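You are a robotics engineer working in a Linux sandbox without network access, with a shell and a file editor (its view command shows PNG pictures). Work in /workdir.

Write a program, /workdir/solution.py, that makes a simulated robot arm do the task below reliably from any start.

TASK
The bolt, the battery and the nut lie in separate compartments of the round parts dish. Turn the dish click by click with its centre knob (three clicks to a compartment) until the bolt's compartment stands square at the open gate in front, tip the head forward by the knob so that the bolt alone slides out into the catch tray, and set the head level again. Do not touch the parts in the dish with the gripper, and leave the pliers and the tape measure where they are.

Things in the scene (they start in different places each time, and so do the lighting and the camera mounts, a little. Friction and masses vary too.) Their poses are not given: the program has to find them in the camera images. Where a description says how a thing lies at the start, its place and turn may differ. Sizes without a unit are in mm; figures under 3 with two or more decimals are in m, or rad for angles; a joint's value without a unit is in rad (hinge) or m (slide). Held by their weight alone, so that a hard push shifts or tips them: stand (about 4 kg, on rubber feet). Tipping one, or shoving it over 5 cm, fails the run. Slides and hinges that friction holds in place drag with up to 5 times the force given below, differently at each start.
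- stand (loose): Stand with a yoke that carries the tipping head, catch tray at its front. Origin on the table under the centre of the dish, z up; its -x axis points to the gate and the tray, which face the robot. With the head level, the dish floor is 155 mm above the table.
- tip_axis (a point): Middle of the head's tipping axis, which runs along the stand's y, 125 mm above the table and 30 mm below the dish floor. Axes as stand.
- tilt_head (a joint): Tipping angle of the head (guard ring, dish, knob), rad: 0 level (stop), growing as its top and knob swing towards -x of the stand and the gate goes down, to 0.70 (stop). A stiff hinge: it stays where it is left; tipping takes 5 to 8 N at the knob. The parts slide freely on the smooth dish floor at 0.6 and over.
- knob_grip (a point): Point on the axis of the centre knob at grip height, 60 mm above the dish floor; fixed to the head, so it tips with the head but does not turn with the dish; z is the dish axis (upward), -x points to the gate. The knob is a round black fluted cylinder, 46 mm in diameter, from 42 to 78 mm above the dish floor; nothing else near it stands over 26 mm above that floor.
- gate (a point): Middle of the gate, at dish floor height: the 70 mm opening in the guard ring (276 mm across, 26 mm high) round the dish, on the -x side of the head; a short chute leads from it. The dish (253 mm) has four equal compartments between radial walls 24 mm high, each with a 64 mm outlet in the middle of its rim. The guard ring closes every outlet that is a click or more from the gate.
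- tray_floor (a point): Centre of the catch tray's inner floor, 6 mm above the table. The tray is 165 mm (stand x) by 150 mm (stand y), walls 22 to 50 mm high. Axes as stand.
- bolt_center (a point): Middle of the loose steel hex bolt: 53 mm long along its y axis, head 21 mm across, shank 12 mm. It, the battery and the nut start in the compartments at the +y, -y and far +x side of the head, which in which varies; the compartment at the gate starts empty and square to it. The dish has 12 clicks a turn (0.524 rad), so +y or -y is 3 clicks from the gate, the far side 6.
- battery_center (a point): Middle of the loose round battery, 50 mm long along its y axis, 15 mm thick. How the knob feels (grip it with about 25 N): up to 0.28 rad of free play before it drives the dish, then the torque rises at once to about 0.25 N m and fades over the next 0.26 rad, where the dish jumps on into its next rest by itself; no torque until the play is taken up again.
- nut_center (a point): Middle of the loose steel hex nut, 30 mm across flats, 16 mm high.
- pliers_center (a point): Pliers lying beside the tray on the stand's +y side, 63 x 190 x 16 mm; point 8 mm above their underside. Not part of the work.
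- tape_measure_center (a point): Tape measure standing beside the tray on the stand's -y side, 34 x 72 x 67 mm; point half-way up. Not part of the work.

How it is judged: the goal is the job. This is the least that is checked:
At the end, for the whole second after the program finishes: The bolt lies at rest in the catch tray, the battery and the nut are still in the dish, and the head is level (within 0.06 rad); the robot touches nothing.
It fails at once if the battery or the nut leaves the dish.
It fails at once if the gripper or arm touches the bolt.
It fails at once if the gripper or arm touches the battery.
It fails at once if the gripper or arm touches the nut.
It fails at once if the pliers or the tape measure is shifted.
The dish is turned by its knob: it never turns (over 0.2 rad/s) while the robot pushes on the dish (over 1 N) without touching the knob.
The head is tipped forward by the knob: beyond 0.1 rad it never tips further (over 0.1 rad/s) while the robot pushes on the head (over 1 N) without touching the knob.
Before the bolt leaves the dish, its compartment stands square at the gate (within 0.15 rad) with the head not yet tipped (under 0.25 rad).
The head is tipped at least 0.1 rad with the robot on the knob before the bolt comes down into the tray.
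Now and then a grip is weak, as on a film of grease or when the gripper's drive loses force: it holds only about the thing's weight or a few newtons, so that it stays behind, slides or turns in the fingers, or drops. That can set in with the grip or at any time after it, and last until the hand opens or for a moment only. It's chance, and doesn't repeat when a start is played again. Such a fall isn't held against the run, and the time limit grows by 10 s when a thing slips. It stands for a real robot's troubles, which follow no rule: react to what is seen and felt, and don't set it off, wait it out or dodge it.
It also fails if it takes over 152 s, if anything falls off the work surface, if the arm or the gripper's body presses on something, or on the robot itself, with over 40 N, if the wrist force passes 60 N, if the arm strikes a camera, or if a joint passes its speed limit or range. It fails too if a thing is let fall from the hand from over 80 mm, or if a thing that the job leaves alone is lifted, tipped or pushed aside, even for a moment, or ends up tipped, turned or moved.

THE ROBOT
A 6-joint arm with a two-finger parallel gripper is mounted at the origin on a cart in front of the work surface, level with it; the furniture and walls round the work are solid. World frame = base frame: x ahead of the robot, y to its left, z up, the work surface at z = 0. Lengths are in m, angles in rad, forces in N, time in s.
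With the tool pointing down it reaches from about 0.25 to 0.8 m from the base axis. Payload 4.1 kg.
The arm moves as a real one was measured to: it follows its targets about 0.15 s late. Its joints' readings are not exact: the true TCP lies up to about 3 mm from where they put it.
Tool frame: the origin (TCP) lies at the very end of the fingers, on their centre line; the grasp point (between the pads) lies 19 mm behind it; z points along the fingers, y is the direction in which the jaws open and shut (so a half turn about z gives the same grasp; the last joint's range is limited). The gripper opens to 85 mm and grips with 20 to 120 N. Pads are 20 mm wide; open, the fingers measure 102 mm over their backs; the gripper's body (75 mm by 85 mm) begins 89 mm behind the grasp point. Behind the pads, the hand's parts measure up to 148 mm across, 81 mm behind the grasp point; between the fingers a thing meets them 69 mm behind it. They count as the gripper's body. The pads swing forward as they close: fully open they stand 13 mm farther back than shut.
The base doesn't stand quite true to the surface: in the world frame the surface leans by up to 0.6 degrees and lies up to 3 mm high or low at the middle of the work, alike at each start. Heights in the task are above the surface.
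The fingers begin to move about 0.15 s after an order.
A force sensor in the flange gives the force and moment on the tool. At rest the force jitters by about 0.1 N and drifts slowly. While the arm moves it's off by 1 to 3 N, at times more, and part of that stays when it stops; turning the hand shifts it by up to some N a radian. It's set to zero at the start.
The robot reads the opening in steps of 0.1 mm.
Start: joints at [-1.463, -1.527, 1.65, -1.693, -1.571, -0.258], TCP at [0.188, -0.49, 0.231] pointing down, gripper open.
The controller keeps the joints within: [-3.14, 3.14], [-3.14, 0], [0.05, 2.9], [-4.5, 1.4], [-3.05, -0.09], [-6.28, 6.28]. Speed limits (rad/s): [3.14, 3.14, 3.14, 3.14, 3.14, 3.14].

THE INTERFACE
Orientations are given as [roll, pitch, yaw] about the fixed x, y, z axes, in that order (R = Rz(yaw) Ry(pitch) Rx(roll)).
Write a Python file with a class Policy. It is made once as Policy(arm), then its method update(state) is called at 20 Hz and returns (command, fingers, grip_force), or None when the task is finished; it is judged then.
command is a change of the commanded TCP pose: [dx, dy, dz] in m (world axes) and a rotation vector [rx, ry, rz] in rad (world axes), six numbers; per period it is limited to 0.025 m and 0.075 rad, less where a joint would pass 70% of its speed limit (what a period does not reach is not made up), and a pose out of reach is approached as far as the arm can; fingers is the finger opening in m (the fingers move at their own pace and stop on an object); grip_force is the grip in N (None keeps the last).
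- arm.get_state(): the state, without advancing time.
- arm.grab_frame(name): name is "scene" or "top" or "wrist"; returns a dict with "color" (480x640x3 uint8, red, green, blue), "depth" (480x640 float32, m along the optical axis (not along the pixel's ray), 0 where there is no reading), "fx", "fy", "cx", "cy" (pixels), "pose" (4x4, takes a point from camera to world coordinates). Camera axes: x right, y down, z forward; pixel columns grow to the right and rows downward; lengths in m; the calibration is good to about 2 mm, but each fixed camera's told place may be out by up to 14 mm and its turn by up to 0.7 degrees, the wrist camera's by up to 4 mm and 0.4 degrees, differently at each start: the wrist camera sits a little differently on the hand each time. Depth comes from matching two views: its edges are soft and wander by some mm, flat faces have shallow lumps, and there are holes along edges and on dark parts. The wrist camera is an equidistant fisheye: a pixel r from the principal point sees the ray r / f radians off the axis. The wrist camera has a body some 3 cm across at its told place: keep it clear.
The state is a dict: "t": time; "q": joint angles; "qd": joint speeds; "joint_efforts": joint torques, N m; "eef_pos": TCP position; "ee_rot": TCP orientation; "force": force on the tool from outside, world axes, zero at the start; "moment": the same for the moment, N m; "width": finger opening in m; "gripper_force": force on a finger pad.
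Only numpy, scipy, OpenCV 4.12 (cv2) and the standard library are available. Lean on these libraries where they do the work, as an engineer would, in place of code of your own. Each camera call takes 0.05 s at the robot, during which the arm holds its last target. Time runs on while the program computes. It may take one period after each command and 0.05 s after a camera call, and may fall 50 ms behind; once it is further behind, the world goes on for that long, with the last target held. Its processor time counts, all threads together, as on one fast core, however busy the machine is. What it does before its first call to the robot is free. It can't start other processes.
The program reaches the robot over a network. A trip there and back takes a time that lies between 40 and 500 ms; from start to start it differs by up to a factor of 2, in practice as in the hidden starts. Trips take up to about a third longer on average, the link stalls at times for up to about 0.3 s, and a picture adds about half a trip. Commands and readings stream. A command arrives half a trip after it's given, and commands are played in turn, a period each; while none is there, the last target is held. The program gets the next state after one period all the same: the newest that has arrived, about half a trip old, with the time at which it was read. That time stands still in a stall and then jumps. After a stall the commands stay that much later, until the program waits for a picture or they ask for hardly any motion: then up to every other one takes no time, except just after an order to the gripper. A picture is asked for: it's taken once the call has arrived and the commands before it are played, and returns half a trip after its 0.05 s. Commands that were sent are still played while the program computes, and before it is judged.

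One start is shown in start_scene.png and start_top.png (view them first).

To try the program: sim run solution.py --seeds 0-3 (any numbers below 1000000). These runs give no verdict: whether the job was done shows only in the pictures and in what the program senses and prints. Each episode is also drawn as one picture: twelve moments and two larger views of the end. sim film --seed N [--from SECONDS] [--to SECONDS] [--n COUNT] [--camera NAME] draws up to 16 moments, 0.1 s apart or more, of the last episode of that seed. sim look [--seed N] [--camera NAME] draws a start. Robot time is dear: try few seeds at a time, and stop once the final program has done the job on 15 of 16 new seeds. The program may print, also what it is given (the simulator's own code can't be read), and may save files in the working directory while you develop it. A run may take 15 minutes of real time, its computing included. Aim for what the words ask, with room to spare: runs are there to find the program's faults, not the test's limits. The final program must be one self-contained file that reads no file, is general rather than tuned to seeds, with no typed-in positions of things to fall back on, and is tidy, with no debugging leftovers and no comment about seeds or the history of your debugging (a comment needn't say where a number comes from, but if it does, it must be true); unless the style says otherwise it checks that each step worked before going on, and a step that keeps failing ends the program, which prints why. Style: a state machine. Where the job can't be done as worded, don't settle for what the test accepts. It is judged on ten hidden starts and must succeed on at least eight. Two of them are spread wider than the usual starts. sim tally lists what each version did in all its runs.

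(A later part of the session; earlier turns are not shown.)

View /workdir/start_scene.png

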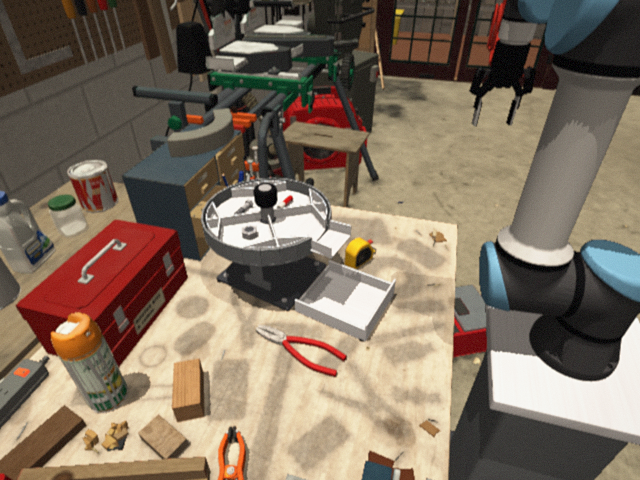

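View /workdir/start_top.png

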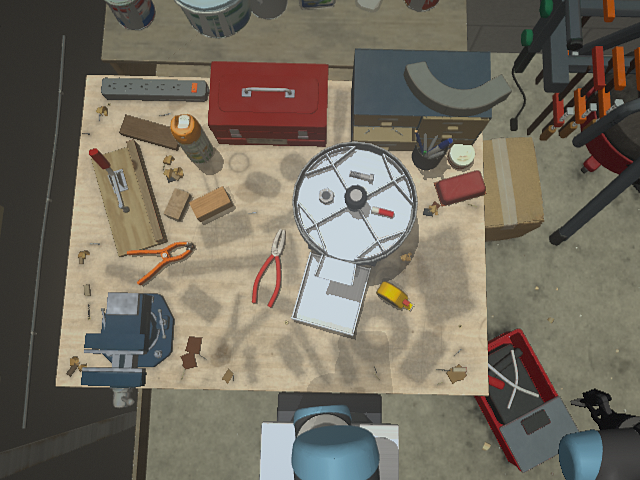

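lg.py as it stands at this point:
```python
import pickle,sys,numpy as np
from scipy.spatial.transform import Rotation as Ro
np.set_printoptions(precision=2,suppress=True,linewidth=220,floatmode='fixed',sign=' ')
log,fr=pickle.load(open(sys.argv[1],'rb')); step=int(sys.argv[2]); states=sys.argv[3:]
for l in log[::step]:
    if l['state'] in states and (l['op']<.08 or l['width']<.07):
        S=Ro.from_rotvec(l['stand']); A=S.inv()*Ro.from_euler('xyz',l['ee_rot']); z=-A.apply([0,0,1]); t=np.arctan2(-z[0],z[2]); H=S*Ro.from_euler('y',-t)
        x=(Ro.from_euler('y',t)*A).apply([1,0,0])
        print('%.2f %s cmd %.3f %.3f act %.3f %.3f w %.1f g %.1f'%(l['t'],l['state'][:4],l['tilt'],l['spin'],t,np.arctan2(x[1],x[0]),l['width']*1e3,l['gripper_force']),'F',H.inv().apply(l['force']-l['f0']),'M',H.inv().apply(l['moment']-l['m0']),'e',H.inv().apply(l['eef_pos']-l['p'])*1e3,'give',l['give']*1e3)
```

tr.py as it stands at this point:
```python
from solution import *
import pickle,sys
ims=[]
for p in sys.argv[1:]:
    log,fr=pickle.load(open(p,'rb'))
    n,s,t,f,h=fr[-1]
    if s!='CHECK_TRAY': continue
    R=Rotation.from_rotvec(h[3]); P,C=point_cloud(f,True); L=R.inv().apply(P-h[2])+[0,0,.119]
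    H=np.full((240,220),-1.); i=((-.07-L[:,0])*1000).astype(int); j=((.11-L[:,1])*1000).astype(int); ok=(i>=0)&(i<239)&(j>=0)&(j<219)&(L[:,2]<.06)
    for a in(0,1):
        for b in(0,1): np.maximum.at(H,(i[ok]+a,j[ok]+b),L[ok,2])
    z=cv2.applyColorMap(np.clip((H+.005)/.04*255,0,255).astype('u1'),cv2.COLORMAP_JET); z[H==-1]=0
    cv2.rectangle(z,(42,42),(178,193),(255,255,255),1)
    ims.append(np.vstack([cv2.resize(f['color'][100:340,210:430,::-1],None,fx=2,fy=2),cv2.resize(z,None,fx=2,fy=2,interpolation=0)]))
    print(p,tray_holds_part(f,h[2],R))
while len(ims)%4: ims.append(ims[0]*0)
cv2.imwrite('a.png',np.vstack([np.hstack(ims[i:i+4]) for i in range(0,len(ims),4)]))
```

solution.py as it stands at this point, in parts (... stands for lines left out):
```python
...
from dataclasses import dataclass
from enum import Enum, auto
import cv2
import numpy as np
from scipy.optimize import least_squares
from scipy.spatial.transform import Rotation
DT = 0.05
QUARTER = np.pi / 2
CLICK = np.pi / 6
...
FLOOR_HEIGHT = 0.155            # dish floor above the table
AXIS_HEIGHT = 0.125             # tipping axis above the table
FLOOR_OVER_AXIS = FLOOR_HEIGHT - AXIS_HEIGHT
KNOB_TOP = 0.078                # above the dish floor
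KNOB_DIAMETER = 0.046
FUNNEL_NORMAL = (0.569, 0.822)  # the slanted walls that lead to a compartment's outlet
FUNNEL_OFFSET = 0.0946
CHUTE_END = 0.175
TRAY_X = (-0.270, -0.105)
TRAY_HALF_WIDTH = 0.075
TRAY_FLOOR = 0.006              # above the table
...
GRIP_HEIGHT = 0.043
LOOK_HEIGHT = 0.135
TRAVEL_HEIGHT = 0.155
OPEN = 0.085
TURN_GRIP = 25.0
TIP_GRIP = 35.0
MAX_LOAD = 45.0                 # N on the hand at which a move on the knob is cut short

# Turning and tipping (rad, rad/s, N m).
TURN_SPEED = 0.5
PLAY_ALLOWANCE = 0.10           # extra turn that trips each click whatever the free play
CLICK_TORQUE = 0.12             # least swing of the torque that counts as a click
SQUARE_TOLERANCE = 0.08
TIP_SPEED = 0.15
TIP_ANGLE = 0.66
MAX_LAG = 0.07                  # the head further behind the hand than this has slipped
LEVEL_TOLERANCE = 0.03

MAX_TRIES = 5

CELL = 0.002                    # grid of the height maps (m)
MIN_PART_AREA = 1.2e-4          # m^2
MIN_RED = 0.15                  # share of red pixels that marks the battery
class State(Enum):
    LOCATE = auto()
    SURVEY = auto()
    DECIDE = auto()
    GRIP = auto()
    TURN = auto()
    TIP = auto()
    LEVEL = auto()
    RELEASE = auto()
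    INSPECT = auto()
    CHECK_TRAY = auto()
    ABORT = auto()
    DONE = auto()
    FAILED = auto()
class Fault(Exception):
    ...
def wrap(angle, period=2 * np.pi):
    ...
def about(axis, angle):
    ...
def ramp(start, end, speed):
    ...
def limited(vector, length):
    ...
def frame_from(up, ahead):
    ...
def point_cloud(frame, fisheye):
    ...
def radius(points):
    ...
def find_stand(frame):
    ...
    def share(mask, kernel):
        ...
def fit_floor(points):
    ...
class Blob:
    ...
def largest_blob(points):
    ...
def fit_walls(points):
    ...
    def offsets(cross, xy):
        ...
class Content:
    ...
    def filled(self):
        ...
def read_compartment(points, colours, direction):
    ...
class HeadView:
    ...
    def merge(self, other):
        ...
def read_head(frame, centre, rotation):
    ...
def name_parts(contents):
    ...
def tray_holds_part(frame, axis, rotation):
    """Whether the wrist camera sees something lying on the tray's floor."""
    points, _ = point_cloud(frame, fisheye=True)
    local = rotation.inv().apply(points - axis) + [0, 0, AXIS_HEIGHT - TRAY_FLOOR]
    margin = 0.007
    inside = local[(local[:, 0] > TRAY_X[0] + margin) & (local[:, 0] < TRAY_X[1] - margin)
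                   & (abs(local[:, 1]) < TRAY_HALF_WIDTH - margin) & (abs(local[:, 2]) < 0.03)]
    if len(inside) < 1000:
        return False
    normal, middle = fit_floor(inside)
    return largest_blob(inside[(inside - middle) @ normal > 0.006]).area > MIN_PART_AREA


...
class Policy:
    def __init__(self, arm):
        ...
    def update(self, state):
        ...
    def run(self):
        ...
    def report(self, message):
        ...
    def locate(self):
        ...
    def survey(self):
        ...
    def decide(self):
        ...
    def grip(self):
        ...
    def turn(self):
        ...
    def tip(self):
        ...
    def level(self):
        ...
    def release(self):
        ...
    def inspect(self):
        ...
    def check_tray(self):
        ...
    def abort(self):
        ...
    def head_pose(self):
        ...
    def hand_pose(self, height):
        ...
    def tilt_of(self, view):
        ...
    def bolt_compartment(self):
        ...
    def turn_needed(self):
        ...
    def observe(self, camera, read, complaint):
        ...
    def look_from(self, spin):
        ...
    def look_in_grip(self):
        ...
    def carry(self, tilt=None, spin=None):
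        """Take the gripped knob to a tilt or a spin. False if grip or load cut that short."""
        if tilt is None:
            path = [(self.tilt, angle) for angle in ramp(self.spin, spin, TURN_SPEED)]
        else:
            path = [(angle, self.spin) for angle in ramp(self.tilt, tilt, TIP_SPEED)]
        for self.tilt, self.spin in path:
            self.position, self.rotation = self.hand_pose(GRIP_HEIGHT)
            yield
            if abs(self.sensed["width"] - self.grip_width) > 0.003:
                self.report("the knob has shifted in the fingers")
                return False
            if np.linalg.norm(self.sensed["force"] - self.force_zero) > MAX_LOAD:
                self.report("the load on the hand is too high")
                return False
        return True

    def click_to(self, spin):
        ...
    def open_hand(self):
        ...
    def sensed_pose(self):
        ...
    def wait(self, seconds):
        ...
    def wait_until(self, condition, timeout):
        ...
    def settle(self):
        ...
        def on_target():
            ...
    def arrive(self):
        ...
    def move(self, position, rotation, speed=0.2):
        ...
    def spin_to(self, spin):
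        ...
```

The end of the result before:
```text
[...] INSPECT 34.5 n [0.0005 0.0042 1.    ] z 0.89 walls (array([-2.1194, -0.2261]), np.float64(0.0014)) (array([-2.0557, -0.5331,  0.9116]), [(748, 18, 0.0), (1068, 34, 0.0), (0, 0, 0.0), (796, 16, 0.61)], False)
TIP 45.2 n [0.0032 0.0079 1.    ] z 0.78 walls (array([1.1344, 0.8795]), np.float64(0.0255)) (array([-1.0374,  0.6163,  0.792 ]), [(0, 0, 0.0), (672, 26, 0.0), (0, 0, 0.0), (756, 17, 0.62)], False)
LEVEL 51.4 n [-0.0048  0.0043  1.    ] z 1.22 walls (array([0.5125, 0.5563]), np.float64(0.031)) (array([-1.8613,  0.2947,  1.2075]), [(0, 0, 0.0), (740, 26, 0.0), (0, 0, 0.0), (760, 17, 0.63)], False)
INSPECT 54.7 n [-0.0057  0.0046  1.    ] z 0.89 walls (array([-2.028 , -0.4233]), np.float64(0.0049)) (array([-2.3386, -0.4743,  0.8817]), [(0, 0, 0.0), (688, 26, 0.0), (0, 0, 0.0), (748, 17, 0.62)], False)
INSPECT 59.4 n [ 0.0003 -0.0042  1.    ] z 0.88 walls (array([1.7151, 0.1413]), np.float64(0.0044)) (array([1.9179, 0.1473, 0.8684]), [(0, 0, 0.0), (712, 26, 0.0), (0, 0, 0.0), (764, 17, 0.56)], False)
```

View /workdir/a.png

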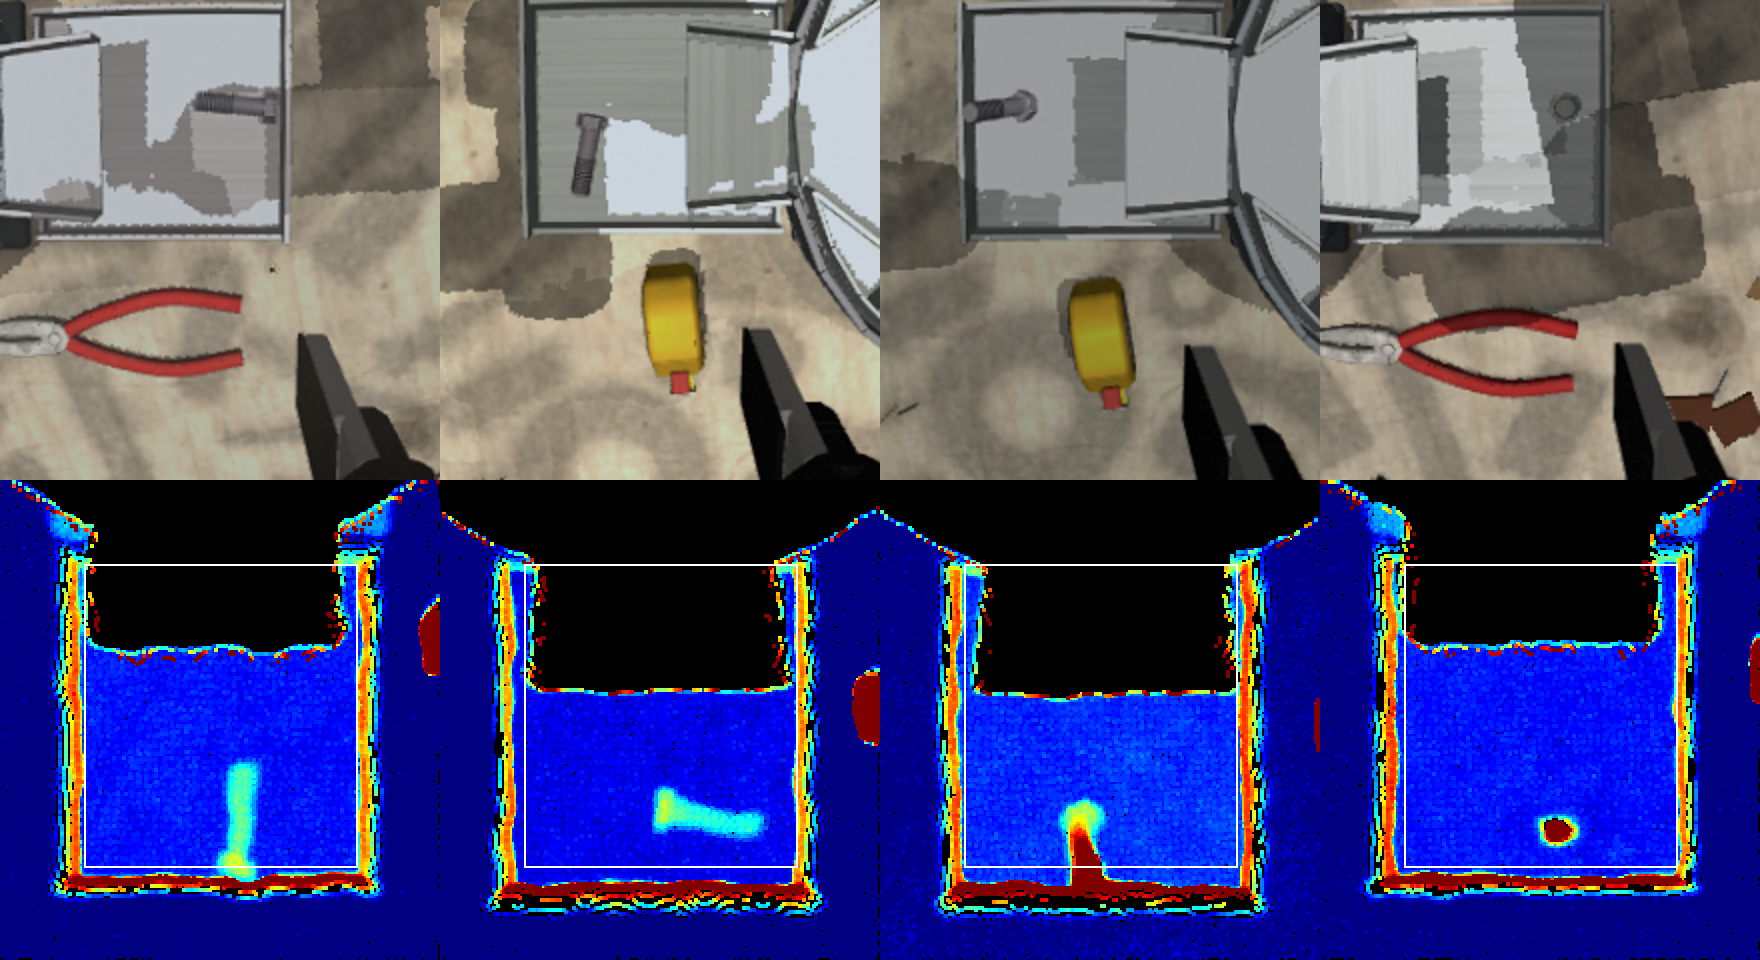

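```bash
cd /workdir; python3 lg.py data/run_1799220997824.pkl 6 TIP LEVEL | cut -c1-130;  python3 lg.py data/run_1799220992165.pkl 8 TIP LEVEL | cut -c1-130; sim film --seed 6 --from 36.0 --to 37.5 --n 16 --camera wrist
```

```text
33.13 TIP cmd 0.008 -1.571 act 0.001 -1.571 w 44.1 g 35.4 F [-1.77  0.70  4.31] M [-0.04  0.70  0.00] e [ 0.54  0.01  0.33] give [
33.43 TIP cmd 0.041 -1.571 act 0.000 -1.571 w 44.1 g 35.4 F [-1.58  0.41  4.44] M [-0.04  0.69  0.00] e [ 3.01 -0.01  0.38] give [
33.73 TIP cmd 0.086 -1.571 act 0.004 -1.571 w 44.1 g 35.3 F [ 0.42  0.71  4.46] M [ 0.03  0.45  0.00] e [ 6.17  0.01  0.59] give [
34.03 TIP cmd 0.131 -1.571 act 0.028 -1.571 w 44.1 g 35.4 F [ 2.93  0.73  4.05] M [ 0.08  0.26 -0.02] e [ 7.82 -0.01  0.66] give [
34.33 TIP cmd 0.176 -1.571 act 0.070 -1.571 w 44.1 g 35.3 F [ 3.19  0.55  3.45] M [ 0.08  0.22 -0.03] e [ 7.97  0.02  0.67] give [
34.63 TIP cmd 0.221 -1.571 act 0.115 -1.571 w 44.1 g 35.2 F [ 3.65  1.29  2.87] M [ 0.09  0.26 -0.04] e [ 7.99  0.01  0.65] give [
34.93 TIP cmd 0.266 -1.571 act 0.160 -1.571 w 44.1 g 35.2 F [ 3.48  1.36  2.74] M [ 0.11  0.29 -0.02] e [ 7.98  0.03  0.62] give [
35.23 TIP cmd 0.311 -1.571 act 0.205 -1.571 w 44.1 g 35.2 F [ 4.08  1.20  2.76] M [ 0.12  0.32 -0.03] e [ 8.01  0.04  0.63] give [
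35.52 TIP cmd 0.356 -1.571 act 0.249 -1.571 w 44.1 g 35.2 F [ 3.90  1.45  2.33] M [ 0.15  0.38 -0.04] e [ 8.11  0.05  0.63] give [
35.83 TIP cmd 0.401 -1.571 act 0.295 -1.571 w 44.1 g 35.2 F [ 3.77  0.90  2.64] M [ 0.17  0.44 -0.04] e [ 8.02  0.06  0.59] give [
36.13 TIP cmd 0.446 -1.571 act 0.340 -1.571 w 44.1 g 35.3 F [ 3.30  1.58  2.77] M [ 0.19  0.56 -0.03] e [ 7.99  0.07  0.56] give [
36.43 TIP cmd 0.491 -1.571 act 0.386 -1.571 w 44.1 g 35.7 F [ 6.00  1.73  0.75] M [ 0.27 -0.10 -0.05] e [ 8.18  0.08  0.58] give [
36.73 TIP cmd 0.536 -1.571 act 0.431 -1.571 w 44.1 g 35.7 F [ 5.98  1.86  0.48] M [ 0.29 -0.05 -0.06] e [ 8.18  0.09  0.57] give [
37.03 TIP cmd 0.581 -1.571 act 0.476 -1.571 w 44.1 g 35.7 F [ 6.21  1.66  0.64] M [ 0.31  0.01 -0.05] e [ 8.18  0.09  0.55] give [
37.33 TIP cmd 0.626 -1.571 act 0.519 -1.571 w 44.1 g 35.6 F [ 6.08  1.69 -0.29] M [ 0.32  0.07 -0.04] e [ 8.27  0.11  0.54] give [
37.63 TIP cmd 0.656 -1.571 act 0.566 -1.571 w 44.1 g 35.7 F [ 6.28  1.96  0.24] M [ 0.37  0.15 -0.05] e [ 7.03  0.12  0.40] give [
37.93 TIP cmd 0.660 -1.571 act 0.611 -1.571 w 44.1 g 35.7 F [ 6.20  2.36 -0.23] M [ 0.39  0.19 -0.05] e [ 4.10  0.13  0.19] give [
38.23 TIP cmd 0.660 -1.571 act 0.648 -1.571 w 44.1 g 35.8 F [ 6.41  2.05 -1.37] M [ 0.41  0.10 -0.04] e [ 1.34  0.15  0.10] give [
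38.53 TIP cmd 0.660 -1.571 act 0.660 -1.571 w 44.0 g 35.9 F [ 7.23  2.47 -1.32] M [ 0.46 -0.02 -0.06] e [ 0.49  0.13  0.13] give [
38.83 TIP cmd 0.660 -1.571 act 0.661 -1.571 w 44.0 g 35.9 F [ 7.30  2.13 -1.43] M [ 0.45  0.01 -0.06] e [ 0.44  0.13  0.13] give [
39.96 LEVE cmd 0.644 -1.571 act 0.661 -1.571 w 44.0 g 35.9 F [ 7.10  2.27 -1.26] M [ 0.44  0.01 -0.05] e [-0.71  0.14  0.14] give 
40.26 LEVE cmd 0.604 -1.571 act 0.661 -1.571 w 44.0 g 35.9 F [ 7.32  2.28 -1.45] M [ 0.45  0.00 -0.05] e [-3.67  0.14  0.24] give 
40.56 LEVE cmd 0.559 -1.571 act 0.652 -1.571 w 44.0 g 36.0 F [ 1.47  2.17  1.87] M [ 0.39  0.81 -0.05] e [-6.66  0.18  0.39] give 
40.86 LEVE cmd 0.514 -1.571 act 0.620 -1.571 w 44.0 g 36.2 F [-2.29  1.89  4.11] M [ 0.29  1.25 -0.02] e [-7.78  0.20  0.42] give 
41.16 LEVE cmd 0.469 -1.571 act 0.575 -1.571 w 44.0 g 36.2 F [-2.78  0.95  4.43] M [ 0.24  1.31 -0.01] e [-7.79  0.18  0.45] give 
41.46 LEVE cmd 0.424 -1.571 act 0.530 -1.571 w 44.0 g 36.3 F [-2.91  1.51  4.88] M [ 0.22  1.31 -0.01] e [-7.78  0.17  0.46] give 
41.76 LEVE cmd 0.379 -1.571 act 0.486 -1.571 w 44.0 g 36.3 F [-2.60  1.48  5.01] M [ 0.20  1.28 -0.02] e [-7.77  0.16  0.49] give 
42.06 LEVE cmd 0.334 -1.571 act 0.440 -1.571 w 44.0 g 36.3 F [-3.38  1.05  3.78] M [ 0.17  1.20 -0.01] e [-7.81  0.15  0.47] give 
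42.36 LEVE cmd 0.289 -1.571 act 0.395 -1.571 w 44.0 g 36.3 F [-3.21  0.84  3.94] M [ 0.16  1.16 -0.01] e [-7.80  0.13  0.49] give 
42.66 LEVE cmd 0.244 -1.571 act 0.350 -1.571 w 44.0 g 36.3 F [-3.03  1.00  3.72] M [ 0.13  1.11 -0.00] e [-7.79  0.13  0.52] give 
42.96 LEVE cmd 0.199 -1.571 act 0.305 -1.571 w 44.0 g 36.3 F [-3.52  1.08  3.92] M [ 0.12  1.09  0.00] e [-7.81  0.10  0.53] give 
43.26 LEVE cmd 0.154 -1.571 act 0.261 -1.571 w 44.0 g 36.3 F [-3.85  1.16  3.55] M [ 0.09  1.02 -0.00] e [-7.79  0.12  0.56] give 
43.56 LEVE cmd 0.109 -1.571 act 0.216 -1.571 w 44.0 g 36.3 F [-3.91  1.16  3.26] M [ 0.08  0.99  0.00] e [-7.78  0.10  0.58] give 
43.86 LEVE cmd 0.064 -1.571 act 0.171 -1.571 w 44.0 g 36.3 F [-3.97  0.87  3.44] M [ 0.06  0.94 -0.00] e [-7.79  0.09  0.61] give 
44.16 LEVE cmd 0.021 -1.571 act 0.143 -1.571 w 44.0 g 36.4 F [-3.70  0.27  3.66] M [ 0.01  0.78  0.00] e [-8.95  0.09  0.82] give 
44.46 LEVE cmd 0.001 -1.571 act 0.103 -1.571 w 44.0 g 36.2 F [-4.33  0.84  3.34] M [ 0.03  0.81  0.00] e [-7.48  0.08  0.60] give 
44.76 LEVE cmd 0.000 -1.571 act 0.058 -1.571 w 44.0 g 36.2 F [-4.11  0.50  3.16] M [ 0.02  0.80  0.01] e [-4.27  0.07  0.37] give 
45.06 LEVE cmd 0.000 -1.571 act 0.018 -1.571 w 44.0 g 36.3 F [-4.57  0.53  3.85] M [ 0.01  0.88  0.00] e [-1.35  0.06  0.34] give 
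32.65 TIP cmd 0.001 1.571 act 0.001 1.571 w 44.1 g 35.6 F [ 0.73  0.48  3.19] M [ 0.12 -0.31  0.07] e [ 0.30 -0.02  0.40] give [ 0
33.05 TIP cmd 0.033 1.571 act 0.001 1.571 w 44.1 g 35.6 F [ 1.01  0.22  3.40] M [ 0.14 -0.31  0.07] e [ 2.69 -0.03  0.44] give [ 0
33.45 TIP cmd 0.093 1.571 act 0.010 1.571 w 44.1 g 35.7 F [ 4.45  0.63  2.78] M [ 0.21 -0.70  0.08] e [ 6.50 -0.02  0.59] give [ 0
33.85 TIP cmd 0.152 1.571 act 0.058 1.571 w 44.1 g 35.6 F [ 5.60  1.13  1.46] M [ 0.23 -0.94  0.07] e [ 7.42 -0.02  0.67] give [ 0
34.24 TIP cmd 0.211 1.571 act 0.116 1.571 w 44.1 g 35.5 F [ 6.38  0.69  0.18] M [ 0.27 -1.20  0.07] e [ 7.61  0.00  0.64] give [ 0
34.65 TIP cmd 0.271 1.571 act 0.175 1.571 w 44.1 g 35.7 F [ 6.89  1.28 -0.76] M [ 0.33 -1.42  0.06] e [ 7.63  0.03  0.58] give [ 0
35.05 TIP cmd 0.330 1.571 act 0.235 1.571 w 44.1 g 35.9 F [ 7.82  1.45 -2.34] M [ 0.40 -1.67  0.06] e [ 7.69  0.05  0.54] give [ 0
35.45 TIP cmd 0.389 1.571 act 0.294 1.571 w 44.1 g 36.2 F [ 8.14  1.60 -3.80] M [ 0.46 -1.91  0.05] e [ 7.73  0.07  0.49] give [ 0
35.85 TIP cmd 0.449 1.571 act 0.354 1.571 w 44.1 g 36.5 F [ 9.51  1.59 -5.95] M [ 0.51 -2.18  0.05] e [ 7.77  0.10  0.46] give [ 0
36.25 TIP cmd 0.508 1.571 act 0.413 1.571 w 44.1 g 36.5 F [ 9.43  2.01 -5.99] M [ 0.58 -2.00  0.07] e [ 7.77  0.10  0.46] give [ 0
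36.65 TIP cmd 0.567 1.571 act 0.472 1.571 w 44.1 g 36.9 F [10.34  2.30 -7.80] M [ 0.64 -2.27  0.07] e [ 7.81  0.12  0.43] give [ 0
37.05 TIP cmd 0.627 1.571 act 0.532 1.571 w 44.0 g 37.3 F [ 10.65   2.59 -11.15] M [ 0.71 -2.52  0.05] e [ 7.84  0.14  0.38] give 
37.45 TIP cmd 0.659 1.571 act 0.591 1.571 w 44.0 g 37.7 F [ 11.42   3.26 -13.66] M [ 0.79 -2.77  0.06] e [ 5.92  0.15  0.18] give 
37.85 TIP cmd 0.660 1.571 act 0.645 1.571 w 44.0 g 38.0 F [ 11.05   2.45 -13.26] M [ 0.77 -2.43  0.06] e [ 1.98  0.16  0.04] give 
38.24 TIP cmd 0.660 1.571 act 0.661 1.571 w 44.0 g 38.0 F [ 10.62   2.58 -12.57] M [ 0.75 -2.35  0.06] e [ 0.82  0.15  0.08] give 
39.38 LEVE cmd 0.658 1.571 act 0.662 1.571 w 44.0 g 38.0 F [ 10.50   2.73 -12.79] M [ 0.74 -2.35  0.05] e [ 0.64  0.15  0.09] give
39.77 LEVE cmd 0.619 1.571 act 0.662 1.571 w 44.0 g 38.0 F [ 10.57   2.58 -12.62] M [ 0.75 -2.34  0.05] e [-2.20  0.14  0.16] give
40.17 LEVE cmd 0.559 1.571 act 0.648 1.571 w 44.0 g 38.6 F [ 1.29  2.68 -6.29] M [ 0.70 -0.94  0.06] e [-6.10  0.19  0.27] give [ 
40.58 LEVE cmd 0.499 1.571 act 0.595 1.571 w 44.0 g 39.0 F [ 0.31  1.95 -3.19] M [ 0.59 -0.62  0.06] e [-6.65  0.19  0.34] give [ 
40.98 LEVE cmd 0.439 1.571 act 0.535 1.571 w 44.0 g 39.2 F [-1.09  2.20 -0.79] M [ 0.52 -0.32  0.06] e [-6.68  0.18  0.39] give [ 
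41.38 LEVE cmd 0.379 1.571 act 0.475 1.571 w 44.0 g 39.3 F [-1.81  1.52  0.30] M [ 0.45 -0.08  0.06] e [-6.72  0.16  0.41] give [ 
41.77 LEVE cmd 0.319 1.571 act 0.417 1.571 w 44.0 g 39.5 F [-2.77  1.26  1.87] M [ 0.38  0.16  0.07] e [-6.93  0.13  0.47] give [ 
42.17 LEVE cmd 0.259 1.571 act 0.356 1.571 w 44.0 g 39.6 F [-3.48  0.87  2.97] M [ 0.32  0.43  0.07] e [-6.89  0.12  0.51] give [ 
42.58 LEVE cmd 0.199 1.571 act 0.296 1.571 w 44.0 g 39.7 F [-4.58  1.01  3.69] M [ 0.27  0.67  0.07] e [-6.93  0.09  0.57] give [ 
42.98 LEVE cmd 0.139 1.571 act 0.236 1.571 w 44.0 g 39.8 F [-5.18  0.44  4.29] M [ 0.22  0.88  0.07] e [-6.98  0.07  0.61] give [ 
43.38 LEVE cmd 0.079 1.571 act 0.176 1.571 w 44.0 g 39.8 F [-5.73  0.49  5.45] M [ 0.16  1.07  0.08] e [-7.04  0.06  0.65] give [ 
43.77 LEVE cmd 0.021 1.571 act 0.116 1.571 w 44.0 g 39.8 F [-6.00  0.22  4.53] M [ 0.12  1.25  0.08] e [-6.97  0.03  0.66] give [ 
44.17 LEVE cmd 0.000 1.571 act 0.055 1.571 w 44.0 g 39.9 F [-6.64 -0.10  5.52] M [ 0.07  1.40  0.08] e [-4.20  0.01  0.47] give [ 
44.58 LEVE cmd 0.000 1.571 act 0.008 1.571 w 44.0 g 40.0 F [-7.46  0.09  6.90] M [ 0.06  1.64  0.08] e [-0.81 -0.01  0.45] give [ 
picture: /workdir/pics/part_0_6.png
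```

View /workdir/pics/part_0_6.png

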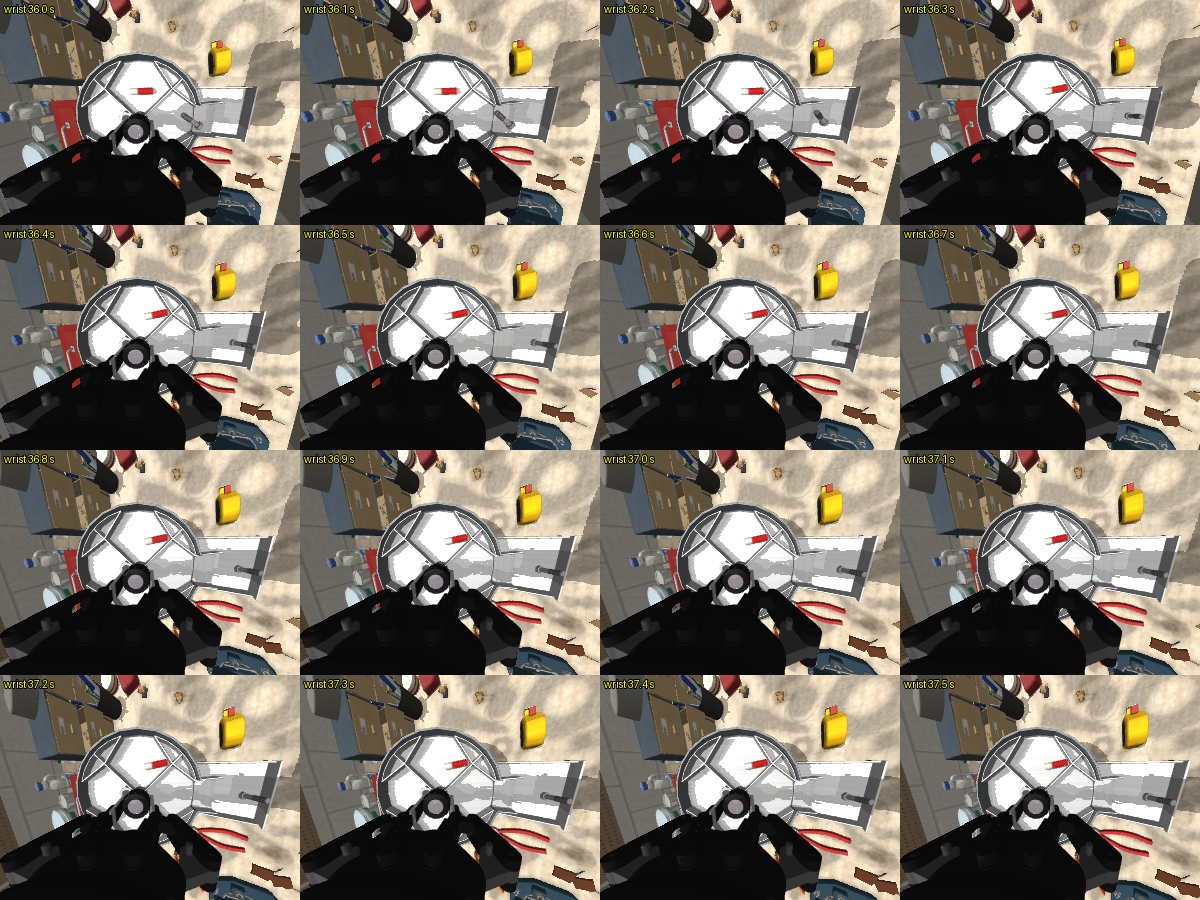

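```bash
cd /workdir; python3 - <<'E'
s=open('solution.py').read()
def rep(a,b):
    global s
    assert s.count(a)==1,a
    s=s.replace(a,b)
rep('''TIP_SPEED = 0.15
''','''TIP_SPEED = 0.6                 # brisk: the chute is low when the bolt leaves, so it lands flat
LEVEL_SPEED = 0.2
''')
rep('''            path = [(angle, self.spin) for angle in ramp(self.tilt, tilt, TIP_SPEED)]
''','''            speed = TIP_SPEED if tilt > self.tilt else LEVEL_SPEED
            path = [(angle, self.spin) for angle in ramp(self.tilt, tilt, speed)]
''')
rep('''(abs(local[:, 2]) < 0.03)]''','''(abs(local[:, 2]) < 0.06)]''')
rep("sees something lying on the tray's floor","sees something on the tray's floor")
open('solution.py','w').write(s)
E
python3 tr.py $(ls data/run_* | tail -4); cat solution.py devtail.py > dev.py; sim run dev.py --seeds 4-7;python3 tr.py $(ls data/run_* | tail -4)
```

View /workdir/a.png

```text
data/run_1799220992165.pkl True
data/run_1799220997359.pkl True
data/run_1799220997824.pkl True
data/run_1799221015179.pkl True
seed 4: ran (53.79 s)
  peaks (forces smoothed over 0.04 s; joint_speed as a share of its limit): {'wrist_N': 19.74, 'joint_speed': 0.41}
  printed:
      10.3 s DECIDE: bolt in the head, its compartment +1.57 rad from the gate, tilt 0.000 rad
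      28.6 s DECIDE: bolt in the head, its compartment -0.00 rad from the gate, tilt -0.000 rad
      49.1 s DECIDE: bolt out, its compartment +0.00 rad from the gate, tilt 0.006 rad
      52.0 s CHECK_TRAY: the bolt is in the tray and the head is level
    /workdir/data/run_1799221233570.pkl
seed 5: ran (53.22 s, 0.12 s of it while the program computed)
  peaks (forces smoothed over 0.04 s; joint_speed as a share of its limit): {'wrist_N': 19.35, 'joint_speed': 0.41}
  printed:
      10.8 s DECIDE: bolt in the head, its compartment -1.57 rad from the gate, tilt 0.000 rad
      28.0 s DECIDE: bolt in the head, its compartment -0.00 rad from the gate, tilt -0.000 rad
      48.5 s DECIDE: bolt out, its compartment -0.00 rad from the gate, tilt 0.006 rad
      51.5 s CHECK_TRAY: the bolt is in the tray and the head is level
    /workdir/data/run_1799221228474.pkl
seed 6: ran (55.09 s, 0.12 s of it while the program computed)
  peaks (forces smoothed over 0.04 s; joint_speed as a share of its limit): {'wrist_N': 10.93, 'joint_speed': 0.41}
  printed:
      10.9 s DECIDE: bolt in the head, its compartment -1.57 rad from the gate, tilt 0.000 rad
      28.8 s DECIDE: bolt in the head, its compartment -0.00 rad from the gate, tilt -0.000 rad
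      50.2 s DECIDE: bolt out, its compartment -0.00 rad from the gate, tilt 0.002 rad
      53.3 s CHECK_TRAY: the bolt is in the tray and the head is level
    /workdir/data/run_1799221236445.pkl
seed 7: ran (61.24 s, 0.13 s of it while the program computed)
  peaks (forces smoothed over 0.04 s; joint_speed as a share of its limit): {'wrist_N': 14.61, 'joint_speed': 0.41}
  printed:
      10.6 s DECIDE: bolt in the head, its compartment +3.14 rad from the gate, tilt 0.000 rad
      35.8 s DECIDE: bolt in the head, its compartment -0.00 rad from the gate, tilt -0.000 rad
      56.6 s DECIDE: bolt out, its compartment -0.00 rad from the gate, tilt 0.003 rad
      59.5 s CHECK_TRAY: the bolt is in the tray and the head is level
    /workdir/data/run_1799221250717.pkl
seed 4 drawn, picture: /workdir/pics/film_20_4.png
seed 5 drawn, picture: /workdir/pics/film_20_5.png
seed 6 drawn, picture: /workdir/pics/film_20_6.png
seed 7 drawn, picture: /workdir/pics/film_20_7.png
4 run
data/run_1799221228474.pkl True
data/run_1799221233570.pkl True
data/run_1799221236445.pkl True
data/run_1799221250717.pkl True
```

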